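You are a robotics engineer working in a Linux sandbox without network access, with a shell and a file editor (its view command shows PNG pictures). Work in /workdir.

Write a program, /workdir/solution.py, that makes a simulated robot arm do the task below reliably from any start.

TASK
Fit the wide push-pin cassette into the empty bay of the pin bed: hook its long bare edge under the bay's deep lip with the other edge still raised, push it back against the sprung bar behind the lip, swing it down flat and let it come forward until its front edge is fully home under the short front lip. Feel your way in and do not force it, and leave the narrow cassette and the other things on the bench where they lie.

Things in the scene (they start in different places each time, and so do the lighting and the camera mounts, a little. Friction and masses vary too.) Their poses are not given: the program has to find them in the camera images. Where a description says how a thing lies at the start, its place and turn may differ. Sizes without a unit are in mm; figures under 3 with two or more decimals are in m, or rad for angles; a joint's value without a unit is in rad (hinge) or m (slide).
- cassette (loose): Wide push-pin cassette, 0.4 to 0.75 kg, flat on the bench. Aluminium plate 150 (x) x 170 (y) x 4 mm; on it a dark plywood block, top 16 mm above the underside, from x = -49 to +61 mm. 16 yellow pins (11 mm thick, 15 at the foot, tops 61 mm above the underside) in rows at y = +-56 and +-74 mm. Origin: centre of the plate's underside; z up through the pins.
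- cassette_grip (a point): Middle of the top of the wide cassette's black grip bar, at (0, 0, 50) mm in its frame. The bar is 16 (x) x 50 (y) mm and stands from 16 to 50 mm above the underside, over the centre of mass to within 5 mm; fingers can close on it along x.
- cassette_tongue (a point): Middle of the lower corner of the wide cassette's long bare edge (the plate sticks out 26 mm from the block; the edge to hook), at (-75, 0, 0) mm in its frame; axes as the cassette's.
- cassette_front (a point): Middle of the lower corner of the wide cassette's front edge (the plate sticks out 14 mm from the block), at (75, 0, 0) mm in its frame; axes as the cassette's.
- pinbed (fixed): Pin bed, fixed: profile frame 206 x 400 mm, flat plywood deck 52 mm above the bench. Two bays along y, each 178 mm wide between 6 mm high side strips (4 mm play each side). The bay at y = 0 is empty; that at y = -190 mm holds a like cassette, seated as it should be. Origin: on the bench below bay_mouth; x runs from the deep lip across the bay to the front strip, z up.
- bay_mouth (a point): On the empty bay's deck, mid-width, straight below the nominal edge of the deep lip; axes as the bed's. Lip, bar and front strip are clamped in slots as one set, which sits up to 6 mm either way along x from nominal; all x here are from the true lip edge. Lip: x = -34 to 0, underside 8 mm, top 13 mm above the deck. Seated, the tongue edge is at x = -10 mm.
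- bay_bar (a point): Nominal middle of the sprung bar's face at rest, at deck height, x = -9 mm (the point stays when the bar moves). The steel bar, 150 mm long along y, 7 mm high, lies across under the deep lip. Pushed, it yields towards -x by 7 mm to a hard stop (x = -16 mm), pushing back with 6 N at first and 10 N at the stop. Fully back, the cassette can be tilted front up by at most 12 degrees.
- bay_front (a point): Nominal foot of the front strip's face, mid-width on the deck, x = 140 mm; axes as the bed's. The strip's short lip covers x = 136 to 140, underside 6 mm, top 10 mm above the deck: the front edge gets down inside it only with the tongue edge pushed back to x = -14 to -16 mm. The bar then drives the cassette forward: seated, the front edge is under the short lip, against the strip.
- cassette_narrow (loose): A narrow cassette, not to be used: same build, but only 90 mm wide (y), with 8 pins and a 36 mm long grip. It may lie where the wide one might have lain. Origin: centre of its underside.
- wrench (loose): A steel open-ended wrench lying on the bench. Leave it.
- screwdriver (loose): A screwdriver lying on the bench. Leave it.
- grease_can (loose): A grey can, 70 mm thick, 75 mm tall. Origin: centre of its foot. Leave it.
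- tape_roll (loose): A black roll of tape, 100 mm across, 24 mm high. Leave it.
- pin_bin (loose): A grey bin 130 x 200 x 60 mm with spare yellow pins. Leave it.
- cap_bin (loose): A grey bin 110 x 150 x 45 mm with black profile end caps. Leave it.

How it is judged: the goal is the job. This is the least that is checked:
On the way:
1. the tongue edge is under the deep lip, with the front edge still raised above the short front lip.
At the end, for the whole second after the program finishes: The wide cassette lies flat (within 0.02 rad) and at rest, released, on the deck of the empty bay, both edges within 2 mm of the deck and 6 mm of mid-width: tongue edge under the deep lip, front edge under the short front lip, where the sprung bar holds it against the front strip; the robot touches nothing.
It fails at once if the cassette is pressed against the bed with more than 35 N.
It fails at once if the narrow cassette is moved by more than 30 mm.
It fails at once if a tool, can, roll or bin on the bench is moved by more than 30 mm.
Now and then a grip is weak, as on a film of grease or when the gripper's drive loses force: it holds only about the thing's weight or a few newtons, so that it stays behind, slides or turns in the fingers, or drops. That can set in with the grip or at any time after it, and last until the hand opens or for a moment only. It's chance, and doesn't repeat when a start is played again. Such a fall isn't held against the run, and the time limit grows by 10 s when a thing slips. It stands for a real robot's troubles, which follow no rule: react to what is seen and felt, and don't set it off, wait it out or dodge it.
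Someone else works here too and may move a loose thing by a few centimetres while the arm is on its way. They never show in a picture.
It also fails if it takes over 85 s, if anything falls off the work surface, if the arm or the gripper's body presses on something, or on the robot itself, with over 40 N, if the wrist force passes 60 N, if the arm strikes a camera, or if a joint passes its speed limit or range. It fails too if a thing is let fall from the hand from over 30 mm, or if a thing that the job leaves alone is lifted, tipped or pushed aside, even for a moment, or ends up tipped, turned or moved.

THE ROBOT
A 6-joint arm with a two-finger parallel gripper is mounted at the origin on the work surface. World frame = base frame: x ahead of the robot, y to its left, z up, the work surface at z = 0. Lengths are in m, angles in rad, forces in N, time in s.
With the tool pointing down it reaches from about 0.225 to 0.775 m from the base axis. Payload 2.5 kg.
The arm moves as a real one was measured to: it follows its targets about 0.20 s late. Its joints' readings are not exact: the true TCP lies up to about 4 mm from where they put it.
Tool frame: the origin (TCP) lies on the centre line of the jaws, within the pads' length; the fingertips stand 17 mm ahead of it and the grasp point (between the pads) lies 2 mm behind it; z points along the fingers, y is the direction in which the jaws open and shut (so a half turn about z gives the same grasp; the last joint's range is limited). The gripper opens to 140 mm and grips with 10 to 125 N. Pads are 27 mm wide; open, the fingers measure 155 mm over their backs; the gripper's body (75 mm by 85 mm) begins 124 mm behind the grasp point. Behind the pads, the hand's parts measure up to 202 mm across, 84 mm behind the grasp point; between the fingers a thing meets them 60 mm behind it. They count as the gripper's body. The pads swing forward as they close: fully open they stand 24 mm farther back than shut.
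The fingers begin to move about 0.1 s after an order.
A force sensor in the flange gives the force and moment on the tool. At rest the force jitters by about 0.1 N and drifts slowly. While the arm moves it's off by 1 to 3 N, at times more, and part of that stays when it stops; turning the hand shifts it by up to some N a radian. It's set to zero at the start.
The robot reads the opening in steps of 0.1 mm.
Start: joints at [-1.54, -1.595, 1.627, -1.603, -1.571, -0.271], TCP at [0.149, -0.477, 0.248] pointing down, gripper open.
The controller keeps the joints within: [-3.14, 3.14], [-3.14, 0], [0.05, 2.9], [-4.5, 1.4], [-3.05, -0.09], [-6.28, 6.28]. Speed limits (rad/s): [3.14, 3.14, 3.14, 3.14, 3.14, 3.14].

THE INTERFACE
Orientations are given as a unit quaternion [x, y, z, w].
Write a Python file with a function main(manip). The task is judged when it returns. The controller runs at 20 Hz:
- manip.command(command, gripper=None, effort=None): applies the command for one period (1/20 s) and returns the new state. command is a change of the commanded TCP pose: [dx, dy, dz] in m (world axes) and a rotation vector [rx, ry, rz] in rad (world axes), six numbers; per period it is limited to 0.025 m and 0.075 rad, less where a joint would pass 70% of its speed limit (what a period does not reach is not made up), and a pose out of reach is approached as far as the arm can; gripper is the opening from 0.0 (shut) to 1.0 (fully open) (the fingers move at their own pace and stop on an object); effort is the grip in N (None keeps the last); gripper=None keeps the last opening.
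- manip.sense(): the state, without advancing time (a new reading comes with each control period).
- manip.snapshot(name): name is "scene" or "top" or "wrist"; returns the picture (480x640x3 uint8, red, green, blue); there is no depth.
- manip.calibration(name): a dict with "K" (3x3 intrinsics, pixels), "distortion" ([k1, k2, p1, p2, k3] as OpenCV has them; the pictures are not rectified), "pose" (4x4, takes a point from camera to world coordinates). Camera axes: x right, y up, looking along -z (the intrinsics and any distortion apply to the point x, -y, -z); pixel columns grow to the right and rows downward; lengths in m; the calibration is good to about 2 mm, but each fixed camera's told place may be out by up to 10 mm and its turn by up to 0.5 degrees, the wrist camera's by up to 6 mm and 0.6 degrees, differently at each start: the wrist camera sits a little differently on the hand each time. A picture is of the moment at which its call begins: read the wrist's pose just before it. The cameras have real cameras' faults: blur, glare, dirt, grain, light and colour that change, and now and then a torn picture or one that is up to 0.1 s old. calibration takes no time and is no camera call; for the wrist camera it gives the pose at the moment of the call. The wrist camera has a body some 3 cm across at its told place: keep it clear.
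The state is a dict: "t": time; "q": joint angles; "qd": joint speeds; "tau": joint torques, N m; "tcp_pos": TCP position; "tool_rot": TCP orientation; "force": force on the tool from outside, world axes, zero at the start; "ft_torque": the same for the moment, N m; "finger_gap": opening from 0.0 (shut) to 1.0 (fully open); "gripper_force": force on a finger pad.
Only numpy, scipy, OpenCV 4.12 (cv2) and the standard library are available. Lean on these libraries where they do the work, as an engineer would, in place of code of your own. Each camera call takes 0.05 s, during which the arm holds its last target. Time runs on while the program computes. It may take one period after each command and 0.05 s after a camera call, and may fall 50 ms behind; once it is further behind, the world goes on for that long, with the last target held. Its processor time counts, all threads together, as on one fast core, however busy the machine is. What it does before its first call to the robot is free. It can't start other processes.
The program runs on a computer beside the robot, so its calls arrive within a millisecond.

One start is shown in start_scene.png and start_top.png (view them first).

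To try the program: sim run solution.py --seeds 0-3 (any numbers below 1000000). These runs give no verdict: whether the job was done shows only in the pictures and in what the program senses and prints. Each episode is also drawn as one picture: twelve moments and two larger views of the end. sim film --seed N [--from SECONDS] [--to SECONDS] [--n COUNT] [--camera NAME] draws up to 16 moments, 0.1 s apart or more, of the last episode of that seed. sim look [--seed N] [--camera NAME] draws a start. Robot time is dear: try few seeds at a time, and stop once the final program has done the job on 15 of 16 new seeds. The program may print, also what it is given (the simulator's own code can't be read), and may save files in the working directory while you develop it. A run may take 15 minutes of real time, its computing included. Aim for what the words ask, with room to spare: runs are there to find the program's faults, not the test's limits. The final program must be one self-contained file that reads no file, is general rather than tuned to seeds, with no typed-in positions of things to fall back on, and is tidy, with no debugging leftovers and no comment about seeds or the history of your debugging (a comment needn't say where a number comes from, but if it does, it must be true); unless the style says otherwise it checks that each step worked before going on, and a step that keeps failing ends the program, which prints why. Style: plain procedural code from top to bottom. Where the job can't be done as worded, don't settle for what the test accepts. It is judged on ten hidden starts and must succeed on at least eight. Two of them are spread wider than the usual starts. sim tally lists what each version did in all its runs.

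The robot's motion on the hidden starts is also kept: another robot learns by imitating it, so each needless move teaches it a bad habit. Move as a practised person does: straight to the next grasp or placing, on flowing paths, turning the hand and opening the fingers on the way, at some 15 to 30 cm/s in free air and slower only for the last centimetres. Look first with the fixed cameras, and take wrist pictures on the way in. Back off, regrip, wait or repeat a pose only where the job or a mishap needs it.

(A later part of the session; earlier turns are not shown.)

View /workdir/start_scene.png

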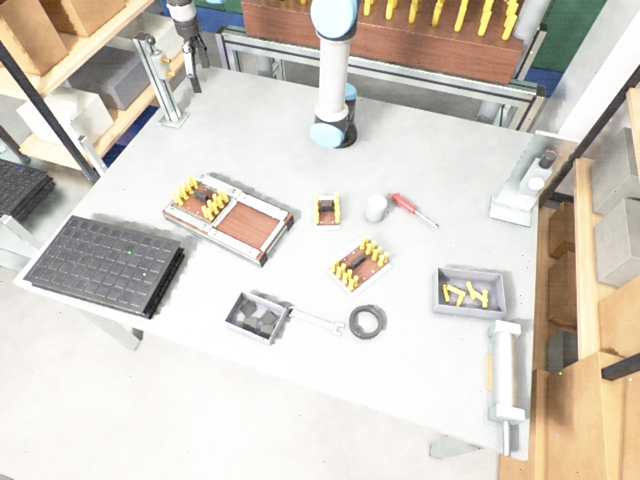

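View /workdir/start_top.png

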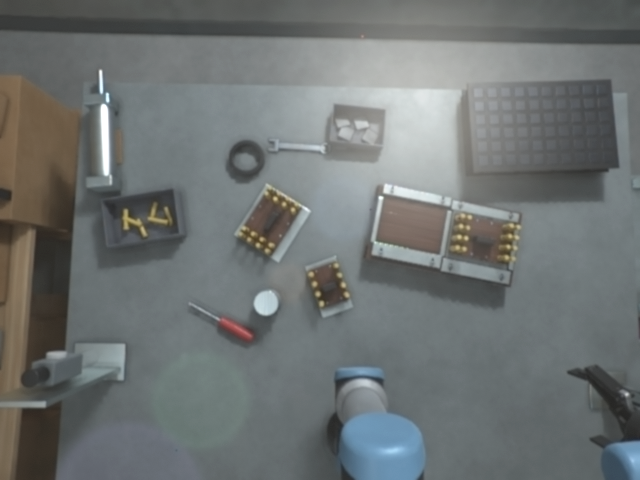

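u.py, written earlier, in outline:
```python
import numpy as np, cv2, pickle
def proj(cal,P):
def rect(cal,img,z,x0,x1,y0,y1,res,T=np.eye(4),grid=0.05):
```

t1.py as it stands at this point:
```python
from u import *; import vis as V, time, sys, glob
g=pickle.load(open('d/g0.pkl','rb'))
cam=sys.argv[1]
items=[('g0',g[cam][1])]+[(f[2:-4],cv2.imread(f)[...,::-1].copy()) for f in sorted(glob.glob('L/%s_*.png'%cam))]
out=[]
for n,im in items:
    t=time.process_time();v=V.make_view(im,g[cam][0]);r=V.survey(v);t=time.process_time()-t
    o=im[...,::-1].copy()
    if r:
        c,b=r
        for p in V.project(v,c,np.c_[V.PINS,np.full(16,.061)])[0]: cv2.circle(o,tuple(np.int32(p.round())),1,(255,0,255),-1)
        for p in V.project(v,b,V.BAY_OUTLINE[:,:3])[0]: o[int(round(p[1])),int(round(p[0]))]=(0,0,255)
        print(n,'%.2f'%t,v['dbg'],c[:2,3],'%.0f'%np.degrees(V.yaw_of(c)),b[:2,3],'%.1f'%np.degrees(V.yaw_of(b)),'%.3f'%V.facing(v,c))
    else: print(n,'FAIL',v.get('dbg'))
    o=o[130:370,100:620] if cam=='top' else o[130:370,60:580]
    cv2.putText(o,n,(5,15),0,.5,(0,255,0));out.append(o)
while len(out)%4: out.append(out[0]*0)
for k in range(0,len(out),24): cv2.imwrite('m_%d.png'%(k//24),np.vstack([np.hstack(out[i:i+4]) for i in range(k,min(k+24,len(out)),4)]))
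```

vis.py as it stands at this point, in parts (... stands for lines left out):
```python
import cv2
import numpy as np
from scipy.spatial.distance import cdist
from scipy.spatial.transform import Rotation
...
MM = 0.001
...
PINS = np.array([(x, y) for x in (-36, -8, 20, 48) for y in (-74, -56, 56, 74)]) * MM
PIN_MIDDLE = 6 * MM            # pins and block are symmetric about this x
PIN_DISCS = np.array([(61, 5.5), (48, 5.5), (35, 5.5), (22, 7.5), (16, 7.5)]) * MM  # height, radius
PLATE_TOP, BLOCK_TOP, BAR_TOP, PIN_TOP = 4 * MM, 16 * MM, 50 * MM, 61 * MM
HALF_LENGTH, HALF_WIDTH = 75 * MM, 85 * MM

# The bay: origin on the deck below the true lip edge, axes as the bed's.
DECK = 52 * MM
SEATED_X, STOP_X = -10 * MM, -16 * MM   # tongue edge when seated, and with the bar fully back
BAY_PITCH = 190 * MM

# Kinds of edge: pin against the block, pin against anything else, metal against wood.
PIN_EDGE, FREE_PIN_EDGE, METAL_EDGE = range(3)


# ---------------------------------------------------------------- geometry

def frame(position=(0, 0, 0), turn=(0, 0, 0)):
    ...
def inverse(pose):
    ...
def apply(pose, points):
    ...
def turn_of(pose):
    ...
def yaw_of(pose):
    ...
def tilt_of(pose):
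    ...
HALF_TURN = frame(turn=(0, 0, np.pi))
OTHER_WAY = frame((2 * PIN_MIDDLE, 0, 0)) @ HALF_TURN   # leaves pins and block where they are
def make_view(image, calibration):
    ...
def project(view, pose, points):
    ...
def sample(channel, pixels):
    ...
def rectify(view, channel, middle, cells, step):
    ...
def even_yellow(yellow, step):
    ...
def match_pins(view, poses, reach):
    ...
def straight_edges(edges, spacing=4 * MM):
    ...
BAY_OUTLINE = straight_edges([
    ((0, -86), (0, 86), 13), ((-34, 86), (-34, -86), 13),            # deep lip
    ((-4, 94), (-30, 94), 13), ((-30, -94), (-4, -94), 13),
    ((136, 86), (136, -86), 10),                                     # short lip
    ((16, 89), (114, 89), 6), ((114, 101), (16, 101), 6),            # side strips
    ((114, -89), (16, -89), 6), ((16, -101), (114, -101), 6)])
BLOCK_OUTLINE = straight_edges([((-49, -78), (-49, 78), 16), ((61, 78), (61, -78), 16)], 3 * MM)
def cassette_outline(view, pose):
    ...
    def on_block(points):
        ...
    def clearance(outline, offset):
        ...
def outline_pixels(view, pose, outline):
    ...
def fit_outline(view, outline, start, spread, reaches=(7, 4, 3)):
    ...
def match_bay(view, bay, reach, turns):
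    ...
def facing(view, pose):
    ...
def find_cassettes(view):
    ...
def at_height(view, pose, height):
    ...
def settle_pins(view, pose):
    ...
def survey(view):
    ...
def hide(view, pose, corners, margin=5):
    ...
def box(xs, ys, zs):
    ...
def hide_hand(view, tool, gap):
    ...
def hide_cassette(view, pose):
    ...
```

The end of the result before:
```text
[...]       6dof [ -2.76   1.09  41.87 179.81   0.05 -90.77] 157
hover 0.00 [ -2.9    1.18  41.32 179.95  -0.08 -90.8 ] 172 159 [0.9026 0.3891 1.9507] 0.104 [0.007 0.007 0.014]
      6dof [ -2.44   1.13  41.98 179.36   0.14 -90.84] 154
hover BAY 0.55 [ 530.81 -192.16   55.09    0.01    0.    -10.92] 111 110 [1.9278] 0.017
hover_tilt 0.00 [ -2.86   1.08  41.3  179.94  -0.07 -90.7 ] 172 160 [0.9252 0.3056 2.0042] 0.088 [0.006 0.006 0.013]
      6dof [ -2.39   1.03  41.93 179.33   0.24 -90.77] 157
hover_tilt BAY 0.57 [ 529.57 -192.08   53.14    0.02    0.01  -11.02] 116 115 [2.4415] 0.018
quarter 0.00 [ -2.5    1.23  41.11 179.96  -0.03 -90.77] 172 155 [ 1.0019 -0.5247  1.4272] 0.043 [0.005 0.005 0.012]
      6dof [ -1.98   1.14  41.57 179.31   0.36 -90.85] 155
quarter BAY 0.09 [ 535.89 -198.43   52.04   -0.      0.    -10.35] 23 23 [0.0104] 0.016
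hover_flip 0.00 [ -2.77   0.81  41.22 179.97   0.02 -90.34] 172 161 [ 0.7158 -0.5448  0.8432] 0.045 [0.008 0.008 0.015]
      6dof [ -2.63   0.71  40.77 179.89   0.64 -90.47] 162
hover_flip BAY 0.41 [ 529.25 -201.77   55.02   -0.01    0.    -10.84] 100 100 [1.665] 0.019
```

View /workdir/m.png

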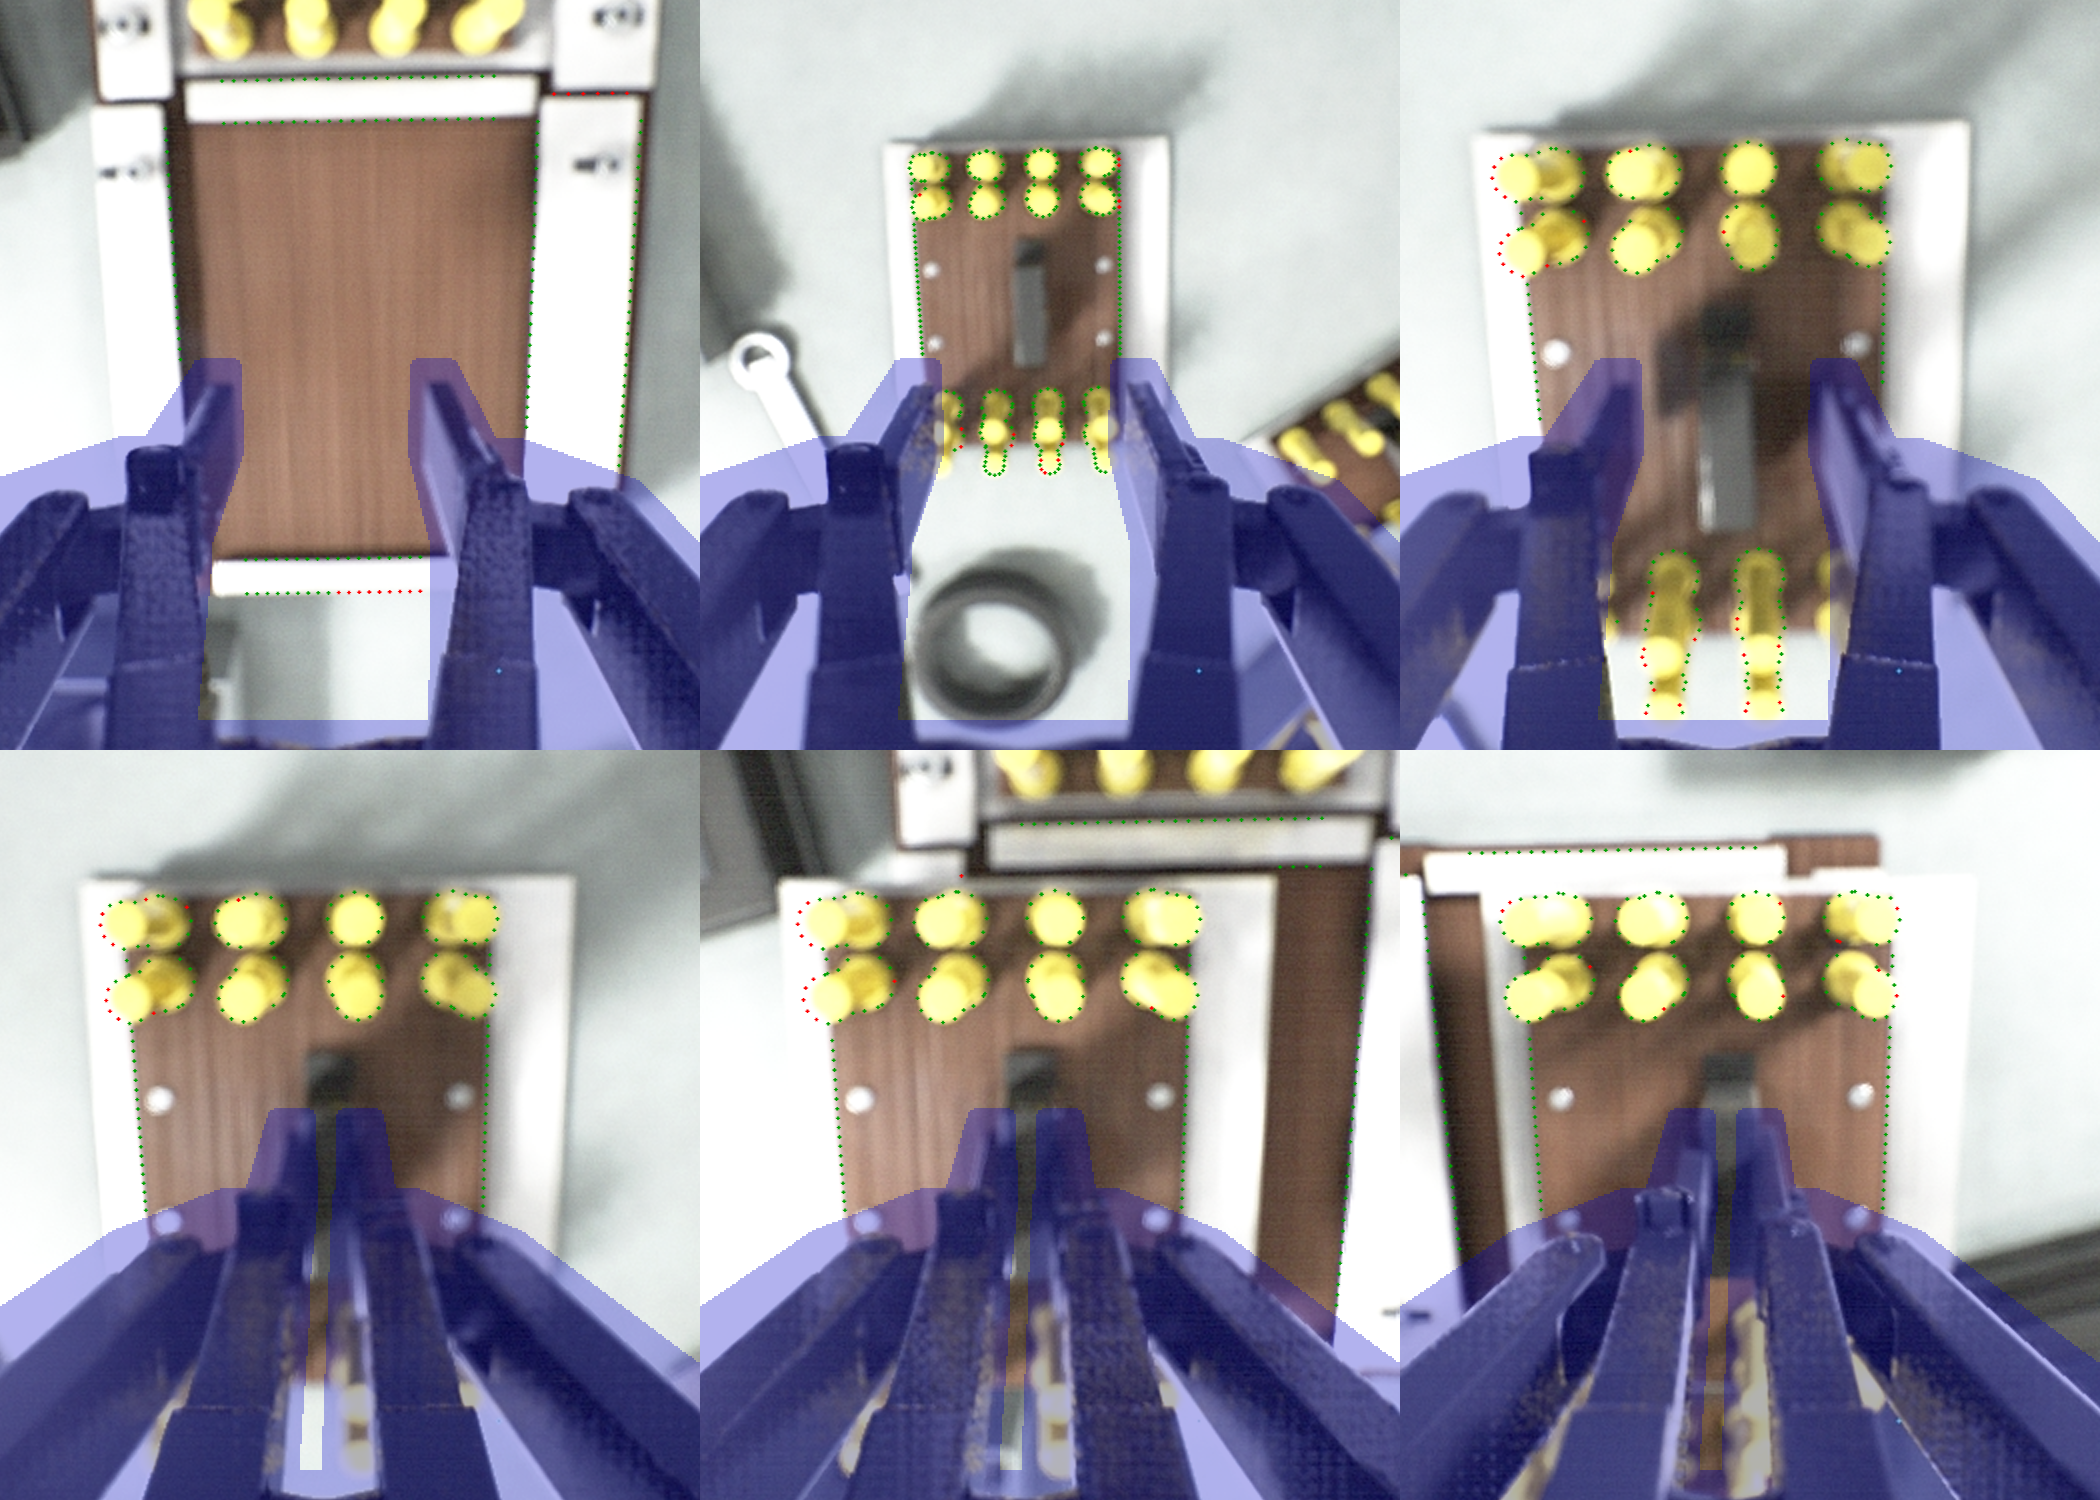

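```bash
cd /workdir; cat > ctl.py <<'E'


# ---------------------------------------------------------------- the arm

def tool_pose(arm):
    state = arm["state"]
    return frame(state["tcp_pos"], Rotation.from_quat(state["tool_rot"]).as_rotvec())


def send(arm, pose):
    """Command a tool pose for one period."""
    change = np.r_[pose[:3, 3] - arm["target"][:3, 3], turn_of(pose @ inverse(arm["target"]))]
    arm["state"] = arm["manip"].command(change, arm["opening"] / FULL_OPENING, GRIP_FORCE)
    arm["target"], arm["velocity"] = pose, change / PERIOD
    arm["loads"].append(np.r_[arm["state"]["force"], arm["state"]["ft_torque"]])


def hold(arm, seconds):
    for _ in range(round(seconds / PERIOD)):
        send(arm, arm["target"])


def load(arm, periods=1):
    """Force and moment on the tool, averaged over the last periods."""
    return np.mean(arm["loads"][-periods:], axis=0)


def gap(arm):
    return arm["state"]["finger_gap"] * FULL_OPENING


def capped(vector, most):
    return vector * min(1.0, most / (np.linalg.norm(vector) + 1e-12))


def steer(arm, goal, across=CRUISE, upright=0.2, turning=TURN_RATE):
    """One period of smooth motion towards a tool pose, within the given speeds."""
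    target = arm["target"]
    offset = np.r_[goal[:3, 3] - target[:3, 3], turn_of(goal @ inverse(target))]
    velocity = arm["velocity"].copy()
    for axes, top, braking in ((slice(0, 2), across, 0.4), (slice(2, 3), upright, 0.45), (slice(3, 6), turning, 2.0)):
        top = min(top, np.sqrt(2 * braking * np.linalg.norm(offset[axes])))
        velocity[axes] += capped(capped(offset[axes] / 0.1, top) - velocity[axes], 1.6 * braking * PERIOD)
    pose = frame(turn=velocity[3:] * PERIOD) @ target
    pose[:3, 3] = target[:3, 3] + velocity[:3] * PERIOD
    send(arm, pose)


def apart(one, other):
    """Distance and angle between two poses."""
    return np.linalg.norm(one[:3, 3] - other[:3, 3]), np.linalg.norm(turn_of(one @ inverse(other)))


def near(one, other, distance, angle):
    return all(np.less(apart(one, other), (distance, angle)))


def move(arm, goal, speed=0.2):
    """Move in free air until the command has all but reached a tool pose."""
    while not near(arm["target"], goal, 1 * MM, 0.005):
        steer(arm, goal, speed, speed)


def fixed_view(arm, name):
    return make_view(arm["manip"].snapshot(name), arm["manip"].calibration(name))


def wrist_view(arm):
    manip = arm["manip"]
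    arm["state"] = manip.sense()
    calibration, tool = manip.calibration("wrist"), tool_pose(arm)
    view = make_view(manip.snapshot("wrist"), calibration)
    view["pose"][:3, 3] += tool[:3, :3] @ arm["camera_shift"]
    view["tool"] = tool
    hide_hand(view, tool, gap(arm))
    return view


# ---------------------------------------------------------------- picking up

def grasp_for(cassette, tool):
    """The tool pose that holds the grip bar: of the two there are, the one less turned from `tool`."""
    grasp = cassette @ frame((0, 0, GRASP_HEIGHT), (np.pi / np.sqrt(2), np.pi / np.sqrt(2), 0))
    return min((grasp, grasp @ HALF_TURN), key=lambda pose: apart(pose, tool)[1])


def fit_cassette(view, pose, spread):
    """The fitted pose and the share of its visible outline that the picture bears out."""
    pose, seen, agree = fit_outline(view, cassette_outline(view, pose), pose, spread)
    return pose, agree.sum() / max(seen.sum(), 100)


def sight_cassette(view, job):
    """Update the pose of the lying cassette from a wrist picture. True if it was seen."""
    spread = ON_BENCH if job["on_bench"] else ANYHOW
    pose, share = fit_cassette(view, job["cassette"], spread)
    if share < 0.75:
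        turns = [job["cassette"] @ frame(turn=(0, 0, yaw)) for yaw in np.linspace(-0.4, 0.4, 9)]
        pose = settle_pins(view, match_pins(view, turns, 70 * MM)[0][1])[1]
        pose, share = fit_cassette(view, pose, spread)
    LOG('sight',share,show(pose),facing(view,pose))
    if share < 0.55:
        return False
    job["facing"] += facing(view, pose)
    if job["facing"] < 0:
        pose, job["facing"] = pose @ OTHER_WAY, -job["facing"]
    if job["on_bench"]:
        pose = frame((pose[0, 3], pose[1, 3], 0), (0, 0, yaw_of(pose)))
    job["cassette"] = pose
    return True


def reach_grip_bar(arm, job):
    """Fly in over the cassette and down around its grip bar, watching it on the way."""
    arm["opening"] = OPEN
    steady, missed = 0, 0
    for tick in range(300):
        grasp = grasp_for(job["cassette"], arm["target"])
        aside = np.linalg.norm(apply(inverse(grasp), arm["target"][:3, 3])[:2])
        turn = apart(grasp, arm["target"])[1]
        # A funnel over the bar: the hand sinks between the pins only when lined up and sure.
        above = np.interp(aside + 0.05 * turn, (0.005, 0.012, 0.05, 0.3), (0, 0.055, 0.1, 0.2))
        if steady < 2:
            above = max(above, min(0.07, -apply(inverse(grasp), arm["target"][:3, 3])[2] if job["around_bar"] else 1))
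        steer(arm, grasp @ frame((0, 0, -above)), upright=np.interp(apart(grasp, arm["target"])[0], (0.01, 0.08), (0.07, 0.2)),
              turning=min(TURN_RATE, 0.2 + 1.3 * turn * CRUISE / max(aside, 0.05)))
        here = apply(inverse(grasp), tool_pose(arm)[:3, 3])
        if steady >= 2 and near(tool_pose(arm), grasp, 2.5 * MM, 0.01):
            return None
        if -here[2] > 0.06 or tick < 3:
            unloaded = load(arm, 3)
        elif load(arm)[2] - unloaded[2] > 10:
            move(arm, arm["target"] @ frame((0, 0, -0.05)))
            return "the fingers met something above the grip bar"
        if tick % 4 == 0 and np.linalg.norm(here[:2]) < 0.11 and (-here[2] > 0.012 or steady < 2):
            before = job["cassette"]
            if sight_cassette(wrist_view(arm), job):
                moved = apart(grasp_for(before, grasp), grasp_for(job["cassette"], grasp))[0]
                steady, missed = steady + 1 if moved < 6 * MM else 1, 0
            else:
                missed += 1
                steady = steady if missed < 2 else 0
                if missed > 6:
                    return "the cassette is not where it was seen"
    return "the grip bar could not be reached"


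def grip(arm, job):
    """Close on the grip bar and work out how the cassette sits in the hand."""
    job["unloaded"] = load(arm, 3)
    arm["opening"] = 0
    for _ in range(16):
        steer(arm, grasp_for(job["cassette"], arm["target"]))
        if arm["state"]["gripper_force"] > GRIP_FORCE / 2:
            break
    if not 6 * MM < gap(arm) < 22 * MM:
        return "the fingers did not close on the grip bar"
    hold(arm, PERIOD)
    view = wrist_view(arm)
    to_tool = inverse(view["tool"])

    def centred(pose):
        """The jaws square the bar up and centre it."""
        pose = to_tool @ pose
        jaws = np.array([0, np.sign(pose[1, 0]), 0])
        pose[:3, :3] = Rotation.align_vectors([jaws], [pose[:3, 0]])[0].as_matrix() @ pose[:3, :3]
        pose[1, 3] = 0
        return pose

    held = centred(job["cassette"])
    seen, share = fit_cassette(view, view["tool"] @ held, ON_BENCH if job["on_bench"] else IN_HAND)
    LOG('grip',share,show(held),show(to_tool@seen),gap(arm))
    if share > 0.55 and job["on_bench"]:
        # Here the cassette's place between the jaws and its height are known, so what the
        # picture says differently is the camera's own displacement.
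        error = (to_tool @ seen)[:3, 3] - held[:3, 3]
        arm["camera_shift"][1:] -= error[1:]
        held[0, 3] += error[0]
    elif share > 0.55:
        held = centred(seen)
    job.update(held=held, gripped=held, yaws=[], holding=True, slipped=False)
    return None


# ---------------------------------------------------------------- carrying

def in_bay(job, x, y, z, roll, tilt, yaw):
    """The cassette pose with its tongue at (x, y, z) in the bay, front raised by `tilt`."""
    pose = frame((x, y, z), Rotation.from_euler("xyz", (roll, -tilt, yaw)).as_rotvec())
    return job["bay"] @ pose @ frame((HALF_LENGTH, 0, 0))


def bay_place(job, cassette):
    """The inverse of in_bay."""
    pose = inverse(job["bay"]) @ cassette @ frame((-HALF_LENGTH, 0, 0))
    return np.r_[pose[:3, 3], Rotation.from_matrix(pose[:3, :3]).as_euler("xyz") * [1, -1, 1]]


def corners(cassette):
    return apply(cassette, box((-75, 75), (-85, 85), (0,)))


def dropped(arm):
    return gap(arm) < 4 * MM


def watch_grip(arm, view, job):
    """Check in a wrist picture that the cassette still sits in the fingers as it did."""
    expected = view["tool"] @ job["held"]
    pose, share = fit_cassette(view, expected, IN_HAND)
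    if share < 0.7:
        rolls = [expected @ frame((0, 0, GRASP_HEIGHT - drop), (roll, 0, 0)) @ frame((0, 0, -GRASP_HEIGHT))
                 for roll in np.linspace(-0.3, 0.3, 7) for drop in (0, 8 * MM, 16 * MM)]
        pose, share = max([(pose, share)] + [fit_cassette(view, start, IN_HAND) for _, start in
                                             match_pins(view, rolls, 8 * MM)[:2]], key=lambda fit: fit[1])
    held = inverse(view["tool"]) @ pose
    LOG('watch',share,show(inverse(job['gripped'])@held))
    if share < 0.55:
        return
    if np.linalg.norm(corners(held) - corners(job["gripped"]), axis=1).max() > 4 * MM:
        job.update(held=held, slipped=True)
    elif not job["slipped"]:
        job["yaws"].append(yaw_of(inverse(job["gripped"]) @ held))
        job["held"] = job["gripped"] @ frame(turn=(0, 0, np.median(job["yaws"])))


def sight_bay(view, job, cassette):
    """Update the bay's pose from a wrist picture. Returns how far it changed, or None if unseen."""
    hide_cassette(view, cassette)
    spread = (0.01, 0.01, 0.3 * MM, 0.001, 0.001, 0.05)
    start = match_bay(view, job["bay"], 24 * MM, (0,))[1]
    bay, seen, agree = fit_outline(view, BAY_OUTLINE, start, spread)
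    lengthwise = BAY_OUTLINE[:, 4] == 0
    LOG('bay',seen.sum(),(agree&lengthwise).sum(),(agree&~lengthwise).sum(),show(bay))
    if (agree & lengthwise).sum() < 25 or (agree & ~lengthwise).sum() < 6 or agree.sum() < 0.55 * seen.sum():
        return None
    before, job["bay"] = job["bay"], frame((bay[0, 3], bay[1, 3], DECK), (0, 0, yaw_of(bay)))
    return np.linalg.norm(corners(before) - corners(job["bay"]), axis=1).max()


def carry(arm, job):
    """Lift the cassette clear, take it over the bay and bring its tongue down before the deep lip."""
    start = arm["target"] @ job["held"]
    clear = max(CLUTTER_TOP, corners(start)[:, 2].max())
    sure, lifted = False, False
    for tick in range(300):
        cassette = arm["target"] @ job["held"]
        lowest = corners(cassette)[:, 2].min()
        lifted = lifted or lowest > clear + 12 * MM
        place = in_bay(job, *(BEFORE_LIP if sure else OVER_BAY))
        aside = np.linalg.norm(place[:2, 3] - cassette[:2, 3])
        turn = apart(place, cassette)[1]
        if not sure:
            place[2, 3] = max(place[2, 3], np.interp(aside + 0.1 * turn if lifted else 1, (0.02, 0.15), (0, clear + 0.04)))
        goal = place @ inverse(job["held"])
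        free = 1.0 if lifted else np.clip((lowest - clear) / (12 * MM), 0, 1)
        across = min(CRUISE, TURN_RATE * max(aside - 0.04, 0.04) / max(turn, 0.01))
        steer(arm, goal, free * across, 0.07 if sure else 0.2, free * min(TURN_RATE, 0.15 + 1.3 * turn * CRUISE / max(aside, 0.05)))
        if dropped(arm):
            return "the cassette slipped out of the fingers"
        if sure and near(tool_pose(arm), goal, 2 * MM, 0.01):
            return "the cassette slipped in the fingers" if job["slipped"] else None
        to_go = np.linalg.norm((goal - tool_pose(arm))[:2, 3])
        if not sure and tick % (4 if to_go < 0.06 else 8) == 7 % (4 if to_go < 0.06 else 8):
            view = wrist_view(arm)
            watch_grip(arm, view, job)
            if job["slipped"] and free == 0:
                return "the cassette slipped in the fingers"
            if lifted and to_go < 0.06:
                change = sight_bay(view, job, view["tool"] @ job["held"])
                sure = change is not None and change < 1.5 * MM and to_go < 0.012
    return "the bay could not be made out"


# ---------------------------------------------------------------- fitting in

X, Y, Z, ROLL, TILT, YAW = range(6)


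def feel(arm, job, rates):
    """Move the held cassette for one period at the given rates of its place in the bay. Returns
    the force of the bed on it, in bay axes, and that force's moment about the tongue's middle."""
    job["place"] += np.array(rates) * PERIOD
    send(arm, in_bay(job, *job["place"]) @ inverse(job["held"]))
    contact, axes = load(arm) - job["tare"], job["bay"][:3, :3]
    tool = tool_pose(arm)
    lever = apply(tool, (0, 0, -FLANGE)) - apply(tool @ job["held"], (-HALF_LENGTH, 0, 0))
    f,m=contact[:3] @ axes, (contact[3:] + np.cross(lever, contact[:3])) @ axes
    FEEL(arm,job,f,m,contact[3:]@axes)
    return f,m


def felt_place(arm, job):
    return bay_place(job, tool_pose(arm) @ job["held"])


def insert(arm, job):
    job["place"] = place = bay_place(job, arm["target"] @ job["held"])
    job["tare"] = load(arm, 4)
    force = np.zeros(3)
    while force[2] < 4 and place[Z] > -8 * MM:
        force, moment = feel(arm, job, (0, 0, -6 * MM, 0, 0, 0))
    LOG('touch')
    for _ in range(10): feel(arm, job, np.zeros(6))
    for _ in range(20):
        force, moment = feel(arm, job, (0, 0, 0.3*MM*(force[2]-1), 0, 0, 0))
    LOG('push')
    while force[0] < 16 and place[X] > -25 * MM:
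        force, moment = feel(arm, job, (-12*MM*(1-force[0]/20), 0, 0, 0, 0, 0))
    for _ in range(10): feel(arm, job, np.zeros(6))
    LOG('yaw')
    for r in [1]*12+[-1]*24+[1]*12: force, moment = feel(arm, job, (0,0,0,0,0,r*0.015))
    LOG('swing')
    while force[2] < 10 and place[TILT] > -0.03:
        force, moment = feel(arm, job, (0.3*MM*(force[0]-13), 0, 0, 0, -0.06, 0))
    for _ in range(10): feel(arm, job, np.zeros(6))
    LOG('fwd')
    while force[0] > -3 and place[X] < -4 * MM:
        force, moment = feel(arm, job, (5*MM, 0, 0, 0, 0, 0))
    for _ in range(10): feel(arm, job, np.zeros(6))


def main(manip):
    state = manip.sense()
    arm = {"manip": manip, "state": state, "velocity": np.zeros(6), "opening": FULL_OPENING,
           "loads": [], "camera_shift": np.zeros(3)}
    arm["target"] = tool_pose(arm)
    wrist_view(arm); fixed_view(arm,"scene")
    view = fixed_view(arm, "top")
    cassette, bay = survey(view)
    vote = facing(view, cassette)
    job = {"cassette": cassette if vote > 0 else cassette @ OTHER_WAY, "facing": 0, "bay": bay, "on_bench": True, "around_bar": False}
    LOG(show(job['cassette']),show(bay))
    trouble = reach_grip_bar(arm, job) or grip(arm, job) or carry(arm, job) or insert(arm, job)
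    print(trouble)
    if trouble: return
    arm["opening"] = OPEN
    hold(arm, 0.3)
    move(arm, frame((0, 0, 0.08)) @ arm["target"])
    hold(arm, 0.3); wrist_view(arm)
E
python3 - <<'E'
s=open('/workdir/vis.py').read()
s=s.replace('''# Kinds of edge''','''# The robot.
PERIOD = 0.05
FULL_OPENING, OPEN = 140 * MM, 56 * MM
GRIP_FORCE = 100.0
GRASP_HEIGHT = 39 * MM         # TCP above the cassette's underside: fingertips 6 mm off the block
FLANGE = 0.23                  # the force sensor behind the TCP
CRUISE, TURN_RATE = 0.3, 1.2
CLUTTER_TOP = 80 * MM          # the can, the tallest loose thing, with a margin

# Places of the cassette in the bay: tongue x, y, z, then roll, tilt, yaw.
HOOK_TILT = 0.13
OVER_BAY = (18 * MM, 0, 36 * MM, 0, HOOK_TILT, 0)
BEFORE_LIP = (7 * MM, 0, 4 * MM, 0, HOOK_TILT, 0)

# How far the cassette may be from where it is thought to be: shift and turn, in its own axes.
ON_BENCH = (0.01, 0.01, 0.01, 0.002, 0.002, 0.1)
ANYHOW = (0.01, 0.01, 0.01, 0.1, 0.1, 0.1)
IN_HAND = (0.002, 0.005, 0.005, 0.03, 0.004, 0.02)

# Kinds of edge''')
open('/workdir/vis.py','w').write(s)
E
cat > harness_tail.py <<'E'


# ======== development harness
import pickle as _pk, os as _os, time as _tm
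_D={'log':[],'pics':[],'feel':[],'msg':[]}
def show(T): return np.r_[T[:3,3]*1e3,np.degrees(Rotation.from_matrix(T[:3,:3]).as_euler('xyz'))].round(2).tolist()
def LOG(*a): _D['msg'].append('%.2f '%(_D['log'][-1]['t'] if _D['log'] else 0)+' '.join('%.3f'%x if isinstance(x,float) else str(x) for x in a))
def FEEL(arm,job,f,m,m0): _D['feel'].append((arm['state']['t'],job['place'].copy(),bay_place(job,tool_pose(arm)@job['held']),f,m,m0))
_print=print
def print(*a): LOG('PRINT',*a); _print('[%.1f]'%(_D['log'][-1]['t'] if _D['log'] else 0),*a)
class _M:
    def __init__(s,m): s.m=m
    def sense(s): return s.m.sense()
    def calibration(s,n): return s.m.calibration(n)
    def snapshot(s,n):
        st,c=s.m.sense(),s.m.calibration(n); im=s.m.snapshot(n); _D['pics'].append((n,st,c,im)); return im
    def command(s,c,g=None,e=None):
        if 'HOOK' in globals(): c,g,e=HOOK(s.m.sense(),c,g,e)
        st=s.m.command(c,g,e); _D['log'].append(dict(st,cmd=np.array(c))); return st
_main=main
def main(manip):
    try: _main(_M(manip))
    finally:
        p=_D['pics'][0][2]['pose'][:3,3]
        k=len(_os.listdir('r')); fn='r/%03d_%s.pkl'%(k,_os.urandom(2).hex()); _pk.dump(_D,open(fn,'wb')); _print('saved',fn)
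E
cat > an.py <<'E'
from u import *; import sys,glob
D=pickle.load(open(glob.glob('r/%s*'%sys.argv[1])[0],'rb'))
print('\n'.join(D['msg']))
if D['feel']:
    F=D['feel'];t=np.array([f[0] for f in F]);c,m,f,mo,m0=[np.array([x[k] for x in F]) for k in range(1,6)]
    plot(t,[('x cmd/meas',np.c_[c[:,0],m[:,0]]*1e3),('z cmd/meas, y',np.c_[c[:,2],m[:,2],m[:,1]]*1e3),('tilt cmd/meas',np.degrees(np.c_[c[:,4],m[:,4]])),('roll yaw (cmd), meas',np.degrees(np.c_[c[:,3],c[:,5],m[:,3],m[:,5]])),('F',f),('M tongue',mo),('M raw',m0)],'f.png',H=190)
L=D['log'];t=np.array([l['t'] for l in L]);g=lambda k:np.array([l[k] for l in L])
v=np.gradient(g('tcp_pos'),t,axis=0)
plot(t,[('pos',g('tcp_pos')),('speed xy,z',np.c_[np.hypot(v[:,0],v[:,1]),v[:,2]]),('qd',g('qd')[:,[0,3,5]]),('F',g('force')),('gap,gf',np.c_[g('finger_gap')*140,g('gripper_force')])],'m.png',H=200)
E
mkdir -p r; cat vis.py ctl.py harness_tail.py > dev.py; sim run dev.py --seeds 0; python3 an.py 000
```

View /workdir/f.png

View /workdir/m.png

```text
seed 0: ran (22.74 s, 0.14 s of it while the program computed)
  peaks (forces smoothed over 0.04 s; joint_speed as a share of its limit): {'wrist_N': 18.9, 'joint_speed': 0.37}
  printed:
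    [20.1] None
    saved r/000_3277.pkl
seed 0 drawn, picture: /workdir/pics/film_3_0.png
1 run
0.00 [568.78, 151.9, 0.0, 0.0, 0.0, -32.29] [533.34, -192.34, 51.99, 0.0, 0.0, -11.44]
2.94 sight 0.872 [561.35, 149.58, -0.9, -0.03, -0.02, -31.74] 0.15753438
3.19 sight 0.914 [562.16, 150.49, -1.39, -0.04, -0.04, -31.88] 0.1532804
3.44 sight 0.925 [561.76, 150.25, -0.66, -0.02, -0.02, -31.77] 0.15931457
3.69 sight 0.935 [561.48, 150.49, -0.79, 0.02, 0.01, -31.78] 0.12285747
3.94 sight 0.888 [561.28, 150.73, -4.89, 0.01, 0.04, -31.68] 0.13119727
4.69 grip 0.901 [0.09, 0.0, 39.6, 179.98, 0.0, -90.0] [0.01, 1.3, 41.26, 179.99, -0.03, -90.34] 0.012
5.14 watch 0.920 [0.14, -0.0, 0.14, 0.03, -0.04, 0.38]
5.59 watch 0.909 [0.22, -0.16, 0.54, -0.13, -0.01, 0.29]
6.04 watch 0.937 [0.31, -0.3, 1.07, -0.26, -0.07, 0.29]
6.49 watch 0.914 [0.19, -0.19, -2.91, -0.04, 0.03, 0.38]
6.94 watch 0.926 [0.25, -0.17, -3.23, -0.01, -0.01, 0.33]
6.94 bay 130 70 40 [529.75, -193.78, 51.64, 0.01, 0.01, -10.59]
7.19 watch 0.926 [0.2, -0.2, -3.27, -0.05, 0.0, 0.36]
7.19 bay 142 88 49 [529.17, -192.97, 51.95, 0.01, 0.01, -10.68]
7.44 watch 0.931 [0.2, -0.21, -3.23, -0.1, -0.0, 0.37]
7.44 bay 109 79 30 [529.17, -192.18, 52.02, 0.0, 0.0, -10.86]
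8.34 touch
9.84 push
13.49 yaw
15.89 swing
19.09 fwd
20.09 PRINT None
```

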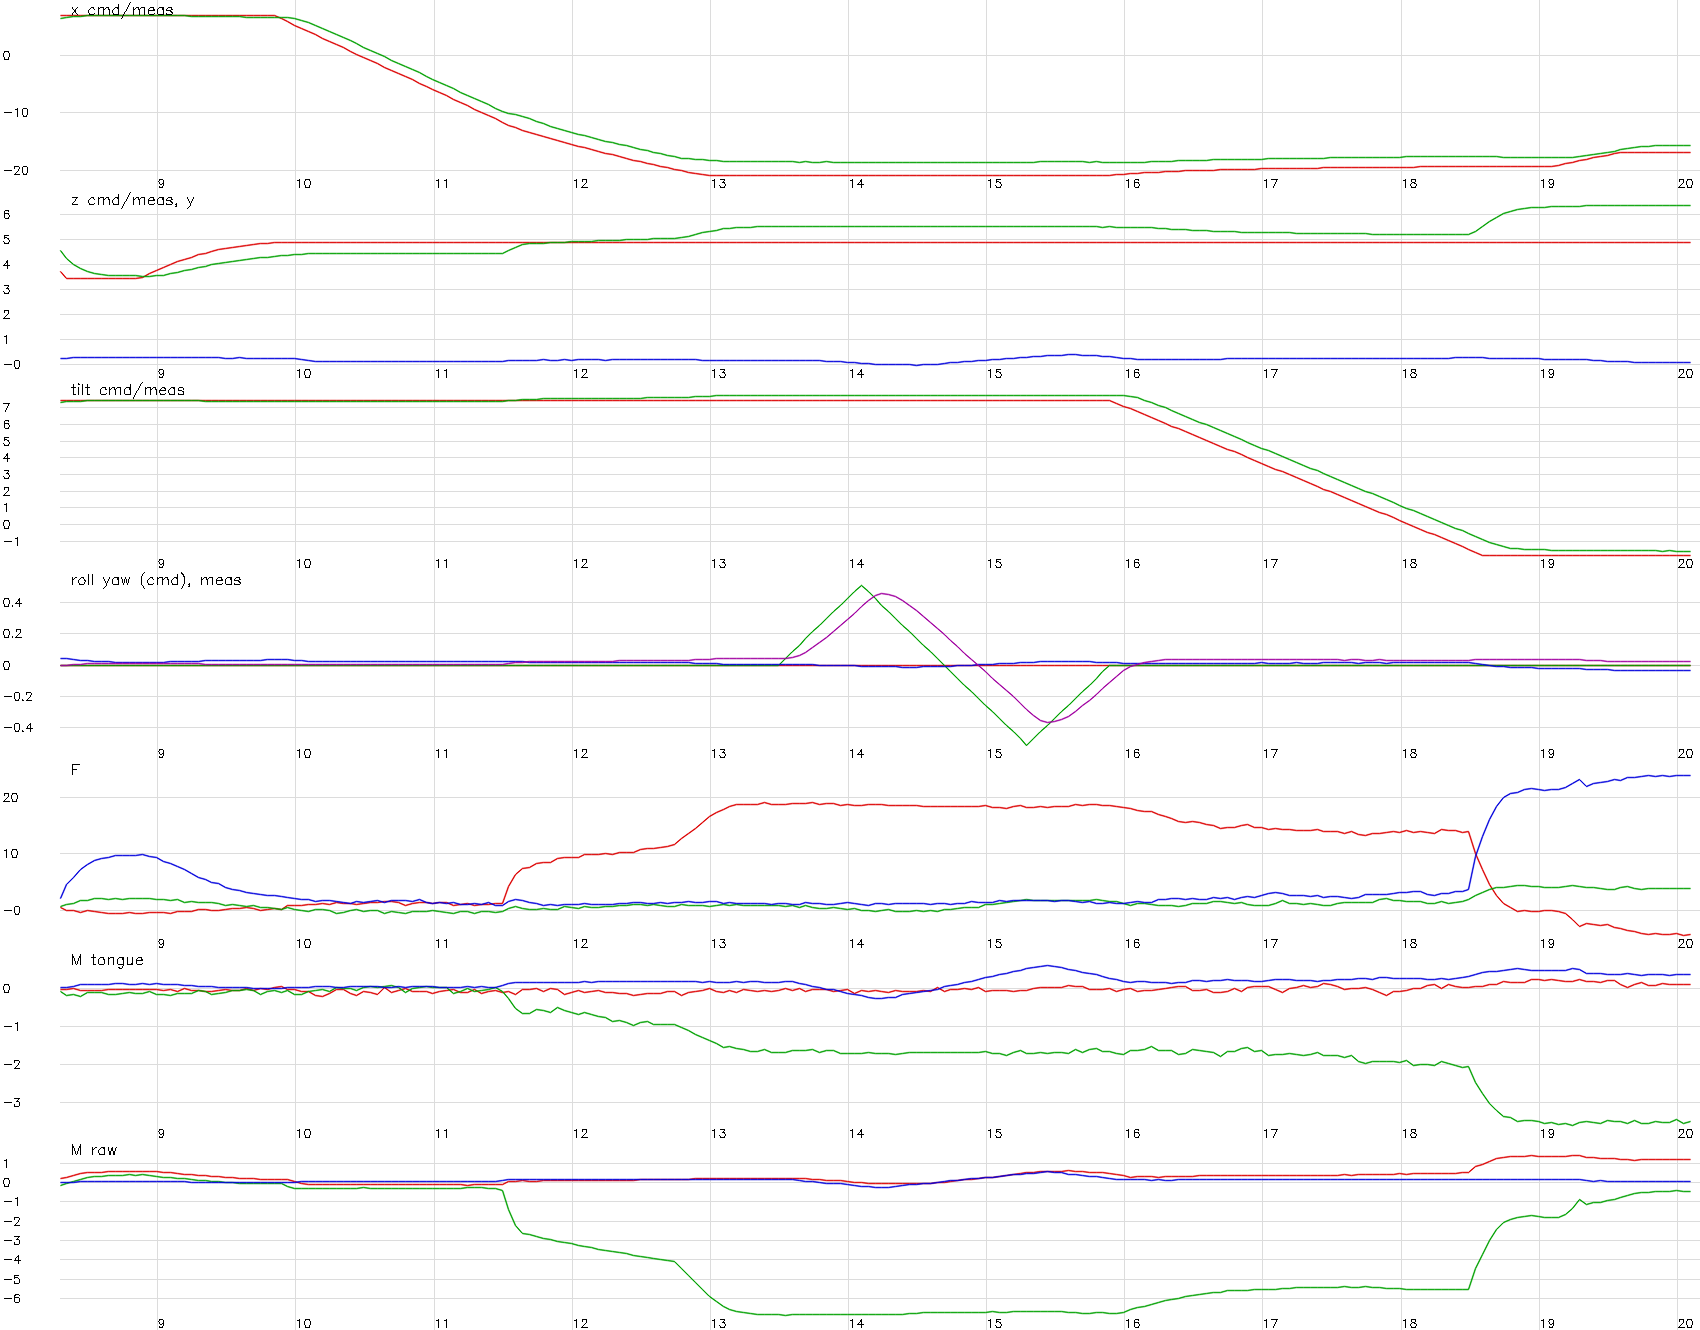

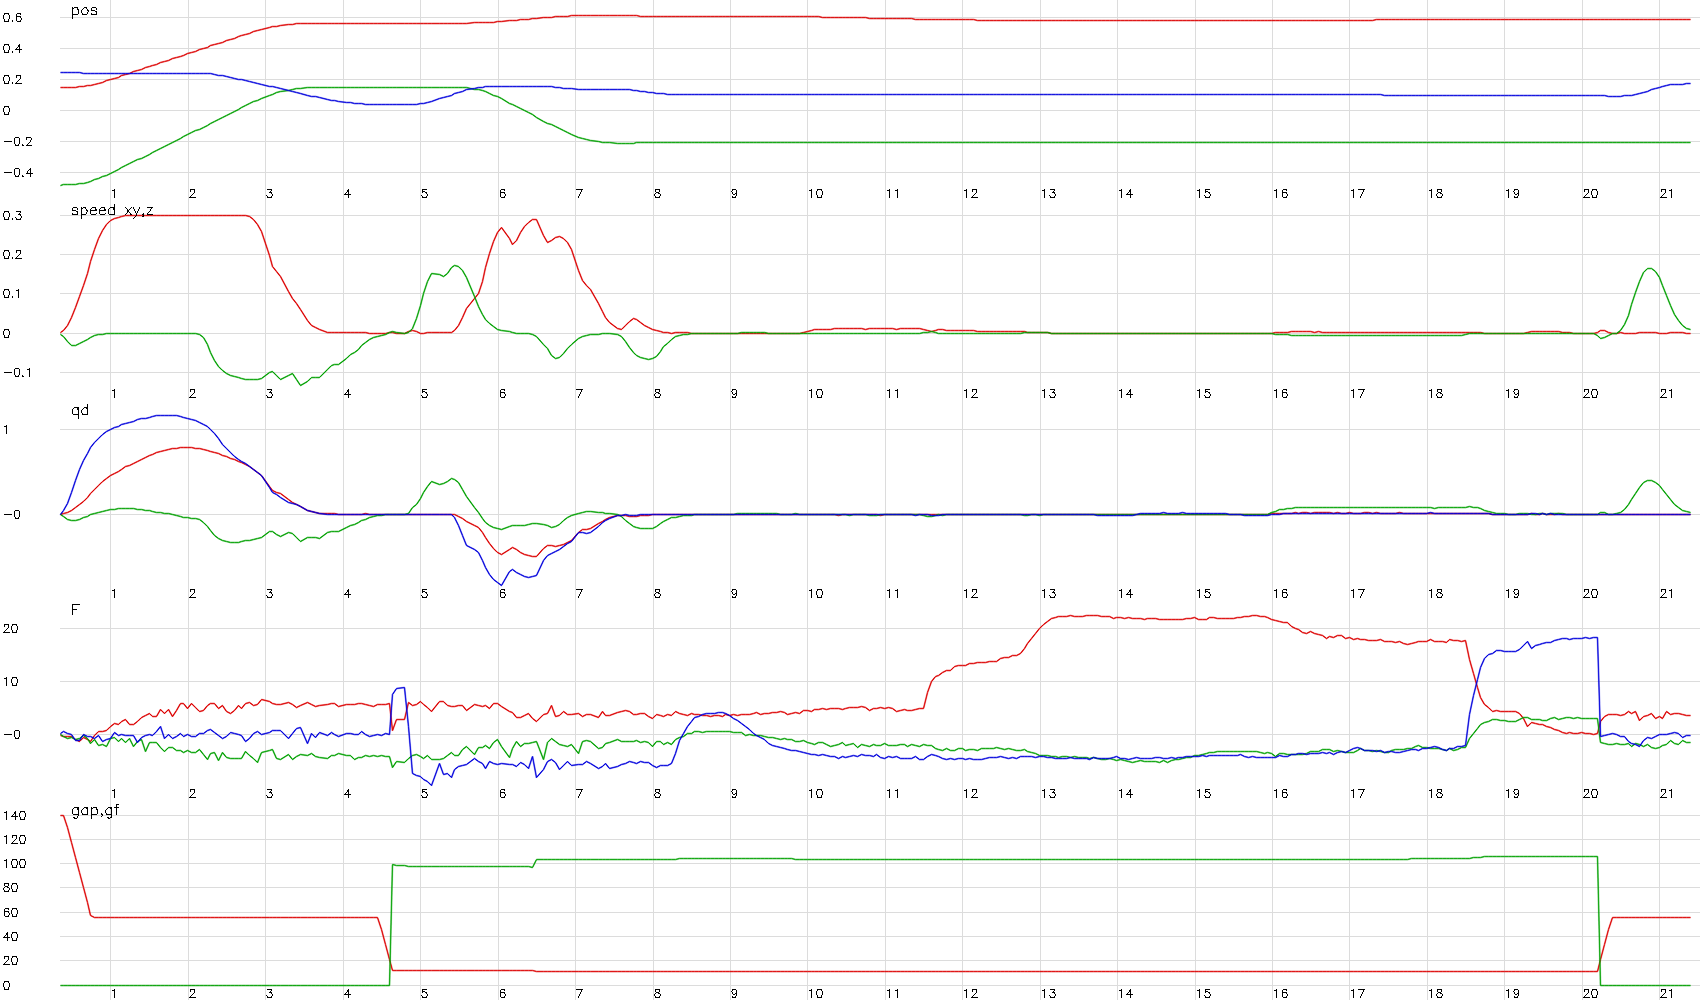

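View /workdir/pics/film_3_0.png

```bash
cd /workdir; for s in $(seq 1 23); do f=$(sim look --seed $s --camera scene | sed 's/picture: //'); mv $f L/scene_$(printf %02d $s).png; done;  OMP_NUM_THREADS=1 python3 t1.py scene
```

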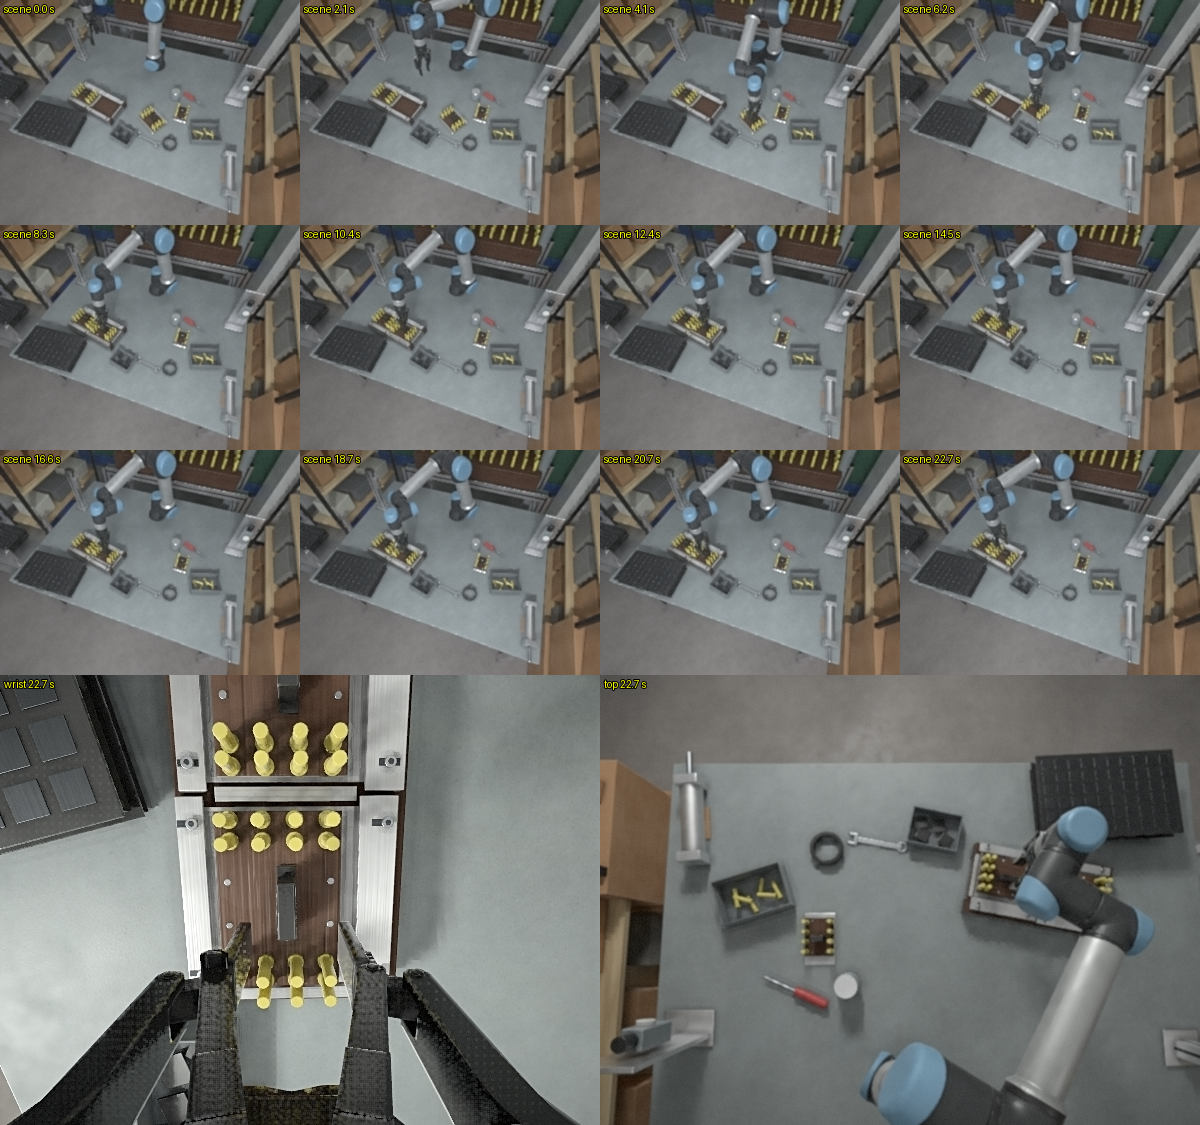

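```text
g0 0.26 ([0.86, 0.26, 0.18, 0.07, 0.04, 0.03], [0.94, 0.58, 0.35]) [0.5605 0.1452] 148 [ 0.5167 -0.1939] -11.2 -0.046
scene_01 0.26 ([0.35, 0.21, 0.08, 0.08, 0.05, 0.04], [0.91, 0.56, 0.56]) [0.4672 0.3626] 107 [ 0.4198 -0.1191] 12.7 -0.074
scene_02 0.25 ([0.67, 0.12, 0.08, 0.06, 0.04, 0.03], [0.9, 0.59, 0.51, 0.51]) [0.3827 0.3421] 105 [ 0.3394 -0.3236] -8.2 -0.084
scene_03 0.25 ([0.72, 0.23, 0.14, 0.07, 0.03, 0.03], [0.89, 0.57, 0.46]) [0.47  0.109] 87 [ 0.4752 -0.1753] 3.1 0.119
scene_04 0.25 ([0.67, 0.07, 0.06, 0.05, 0.04, 0.03], [0.93, 0.71, 0.57, 0.5]) [0.5404 0.1382] 155 [ 0.5348 -0.2296] -7.5 0.118
scene_05 0.23 ([0.61, 0.18, 0.06, 0.06, 0.06, 0.05], [0.93, 0.55, 0.43]) [0.5377 0.0063] 35 [ 0.4359 -0.2735] -5.7 0.077
scene_06 0.29 ([0.52, 0.21, 0.07, 0.05, 0.04, 0.03], [0.94, 0.56, 0.5]) [0.5126 0.3411] 43 [ 0.4027 -0.2447] -1.2 -0.096
scene_07 0.23 ([0.49, 0.19, 0.06, 0.05, 0.04, 0.04], [0.91, 0.57, 0.55]) [0.4621 0.2792] 48 [ 0.3677 -0.2926] -4.5 0.028
scene_08 0.25 ([0.57, 0.08, 0.05, 0.05, 0.04, 0.01], [0.9, 0.54, 0.51, 0.49]) [0.5702 0.2121] 60 [ 0.4482 -0.2117] 7.9 -0.127
scene_09 0.25 ([0.71, 0.24, 0.11, 0.06, 0.04, 0.03], [0.95, 0.55, 0.46]) [0.4215 0.4078] 17 [ 0.3931 -0.2728] 6.8 -0.158
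scene_10 0.25 ([0.67, 0.16, 0.12, 0.07, 0.03, 0.03], [0.92, 0.55, 0.48]) [0.5666 0.0205] 130 [ 0.4407 -0.3061] -8.3 0.113
scene_11 0.25 ([0.68, 0.2, 0.12, 0.08, 0.04, 0.03], [0.92, 0.57, 0.55]) [0.4361 0.1409] 130 [ 0.4051 -0.2955] -11.5 0.142
scene_12 0.25 ([0.5, 0.16, 0.1, 0.09, 0.08, 0.05], [0.93, 0.56, 0.43]) [0.566  0.0281] 158 [ 0.4083 -0.2376] -9.3 0.108
scene_13 0.25 ([0.41, 0.1, 0.09, 0.04, 0.04, 0.04], [0.89, 0.56, 0.48]) [0.4769 0.0656] 77 [ 0.489  -0.2846] -2.8 0.108
scene_14 0.26 ([0.63, 0.19, 0.11, 0.1, 0.07, 0.02], [0.93, 0.55, 0.54]) [0.4555 0.3423] 150 [ 0.481  -0.2333] 8.4 0.117
scene_15 0.25 ([0.35, 0.17, 0.06, 0.05, 0.04, 0.03], [0.94, 0.53, 0.46]) [0.6005 0.0467] 137 [ 0.4529 -0.2862] -9.5 0.067
scene_16 FAIL ([0.25, 0.11, 0.06, 0.05, 0.04, 0.04], [0.92, 0.57, 0.44])
scene_17 0.25 ([0.62, 0.24, 0.11, 0.07, 0.04, 0.03], [0.92, 0.56, 0.54]) [0.4869 0.2319] 170 [ 0.4883 -0.1648] -0.1 -0.049
scene_18 0.25 ([0.52, 0.1, 0.1, 0.08, 0.04, 0.03], [0.91, 0.55, 0.48]) [0.5633 0.2444] 40 [ 0.3834 -0.2241] -8.4 0.050
scene_19 0.25 ([0.69, 0.15, 0.1, 0.09, 0.08, 0.05], [0.95, 0.76, 0.55, 0.52]) [0.4725 0.3368] 5 [ 0.4202 -0.237 ] -8.7 0.028
scene_20 0.25 ([0.61, 0.23, 0.06, 0.06, 0.03, 0.01], [0.93, 0.56, 0.47, 0.42]) [0.4147 0.3244] 65 [ 0.3498 -0.2522] 3.7 0.113
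scene_21 0.25 ([0.53, 0.04, 0.03, 0.02, 0.02, 0.01], [0.96, 0.63, 0.59]) [0.4538 0.0953] 45 [ 0.5024 -0.1635] -5.4 0.000
scene_22 0.26 ([0.38, 0.07, 0.06, 0.05, 0.02, 0.0], [0.92, 0.53, 0.53, 0.48]) [0.6044 0.2403] 118 [ 0.3535 -0.3016] 3.0 -0.109
scene_23 0.26 ([0.51, 0.09, 0.06, 0.05, 0.01, 0.01], [0.91, 0.52, 0.51, 0.46]) [0.4657 0.4315] 92 [ 0.4027 -0.2324] -10.6 -0.115
```

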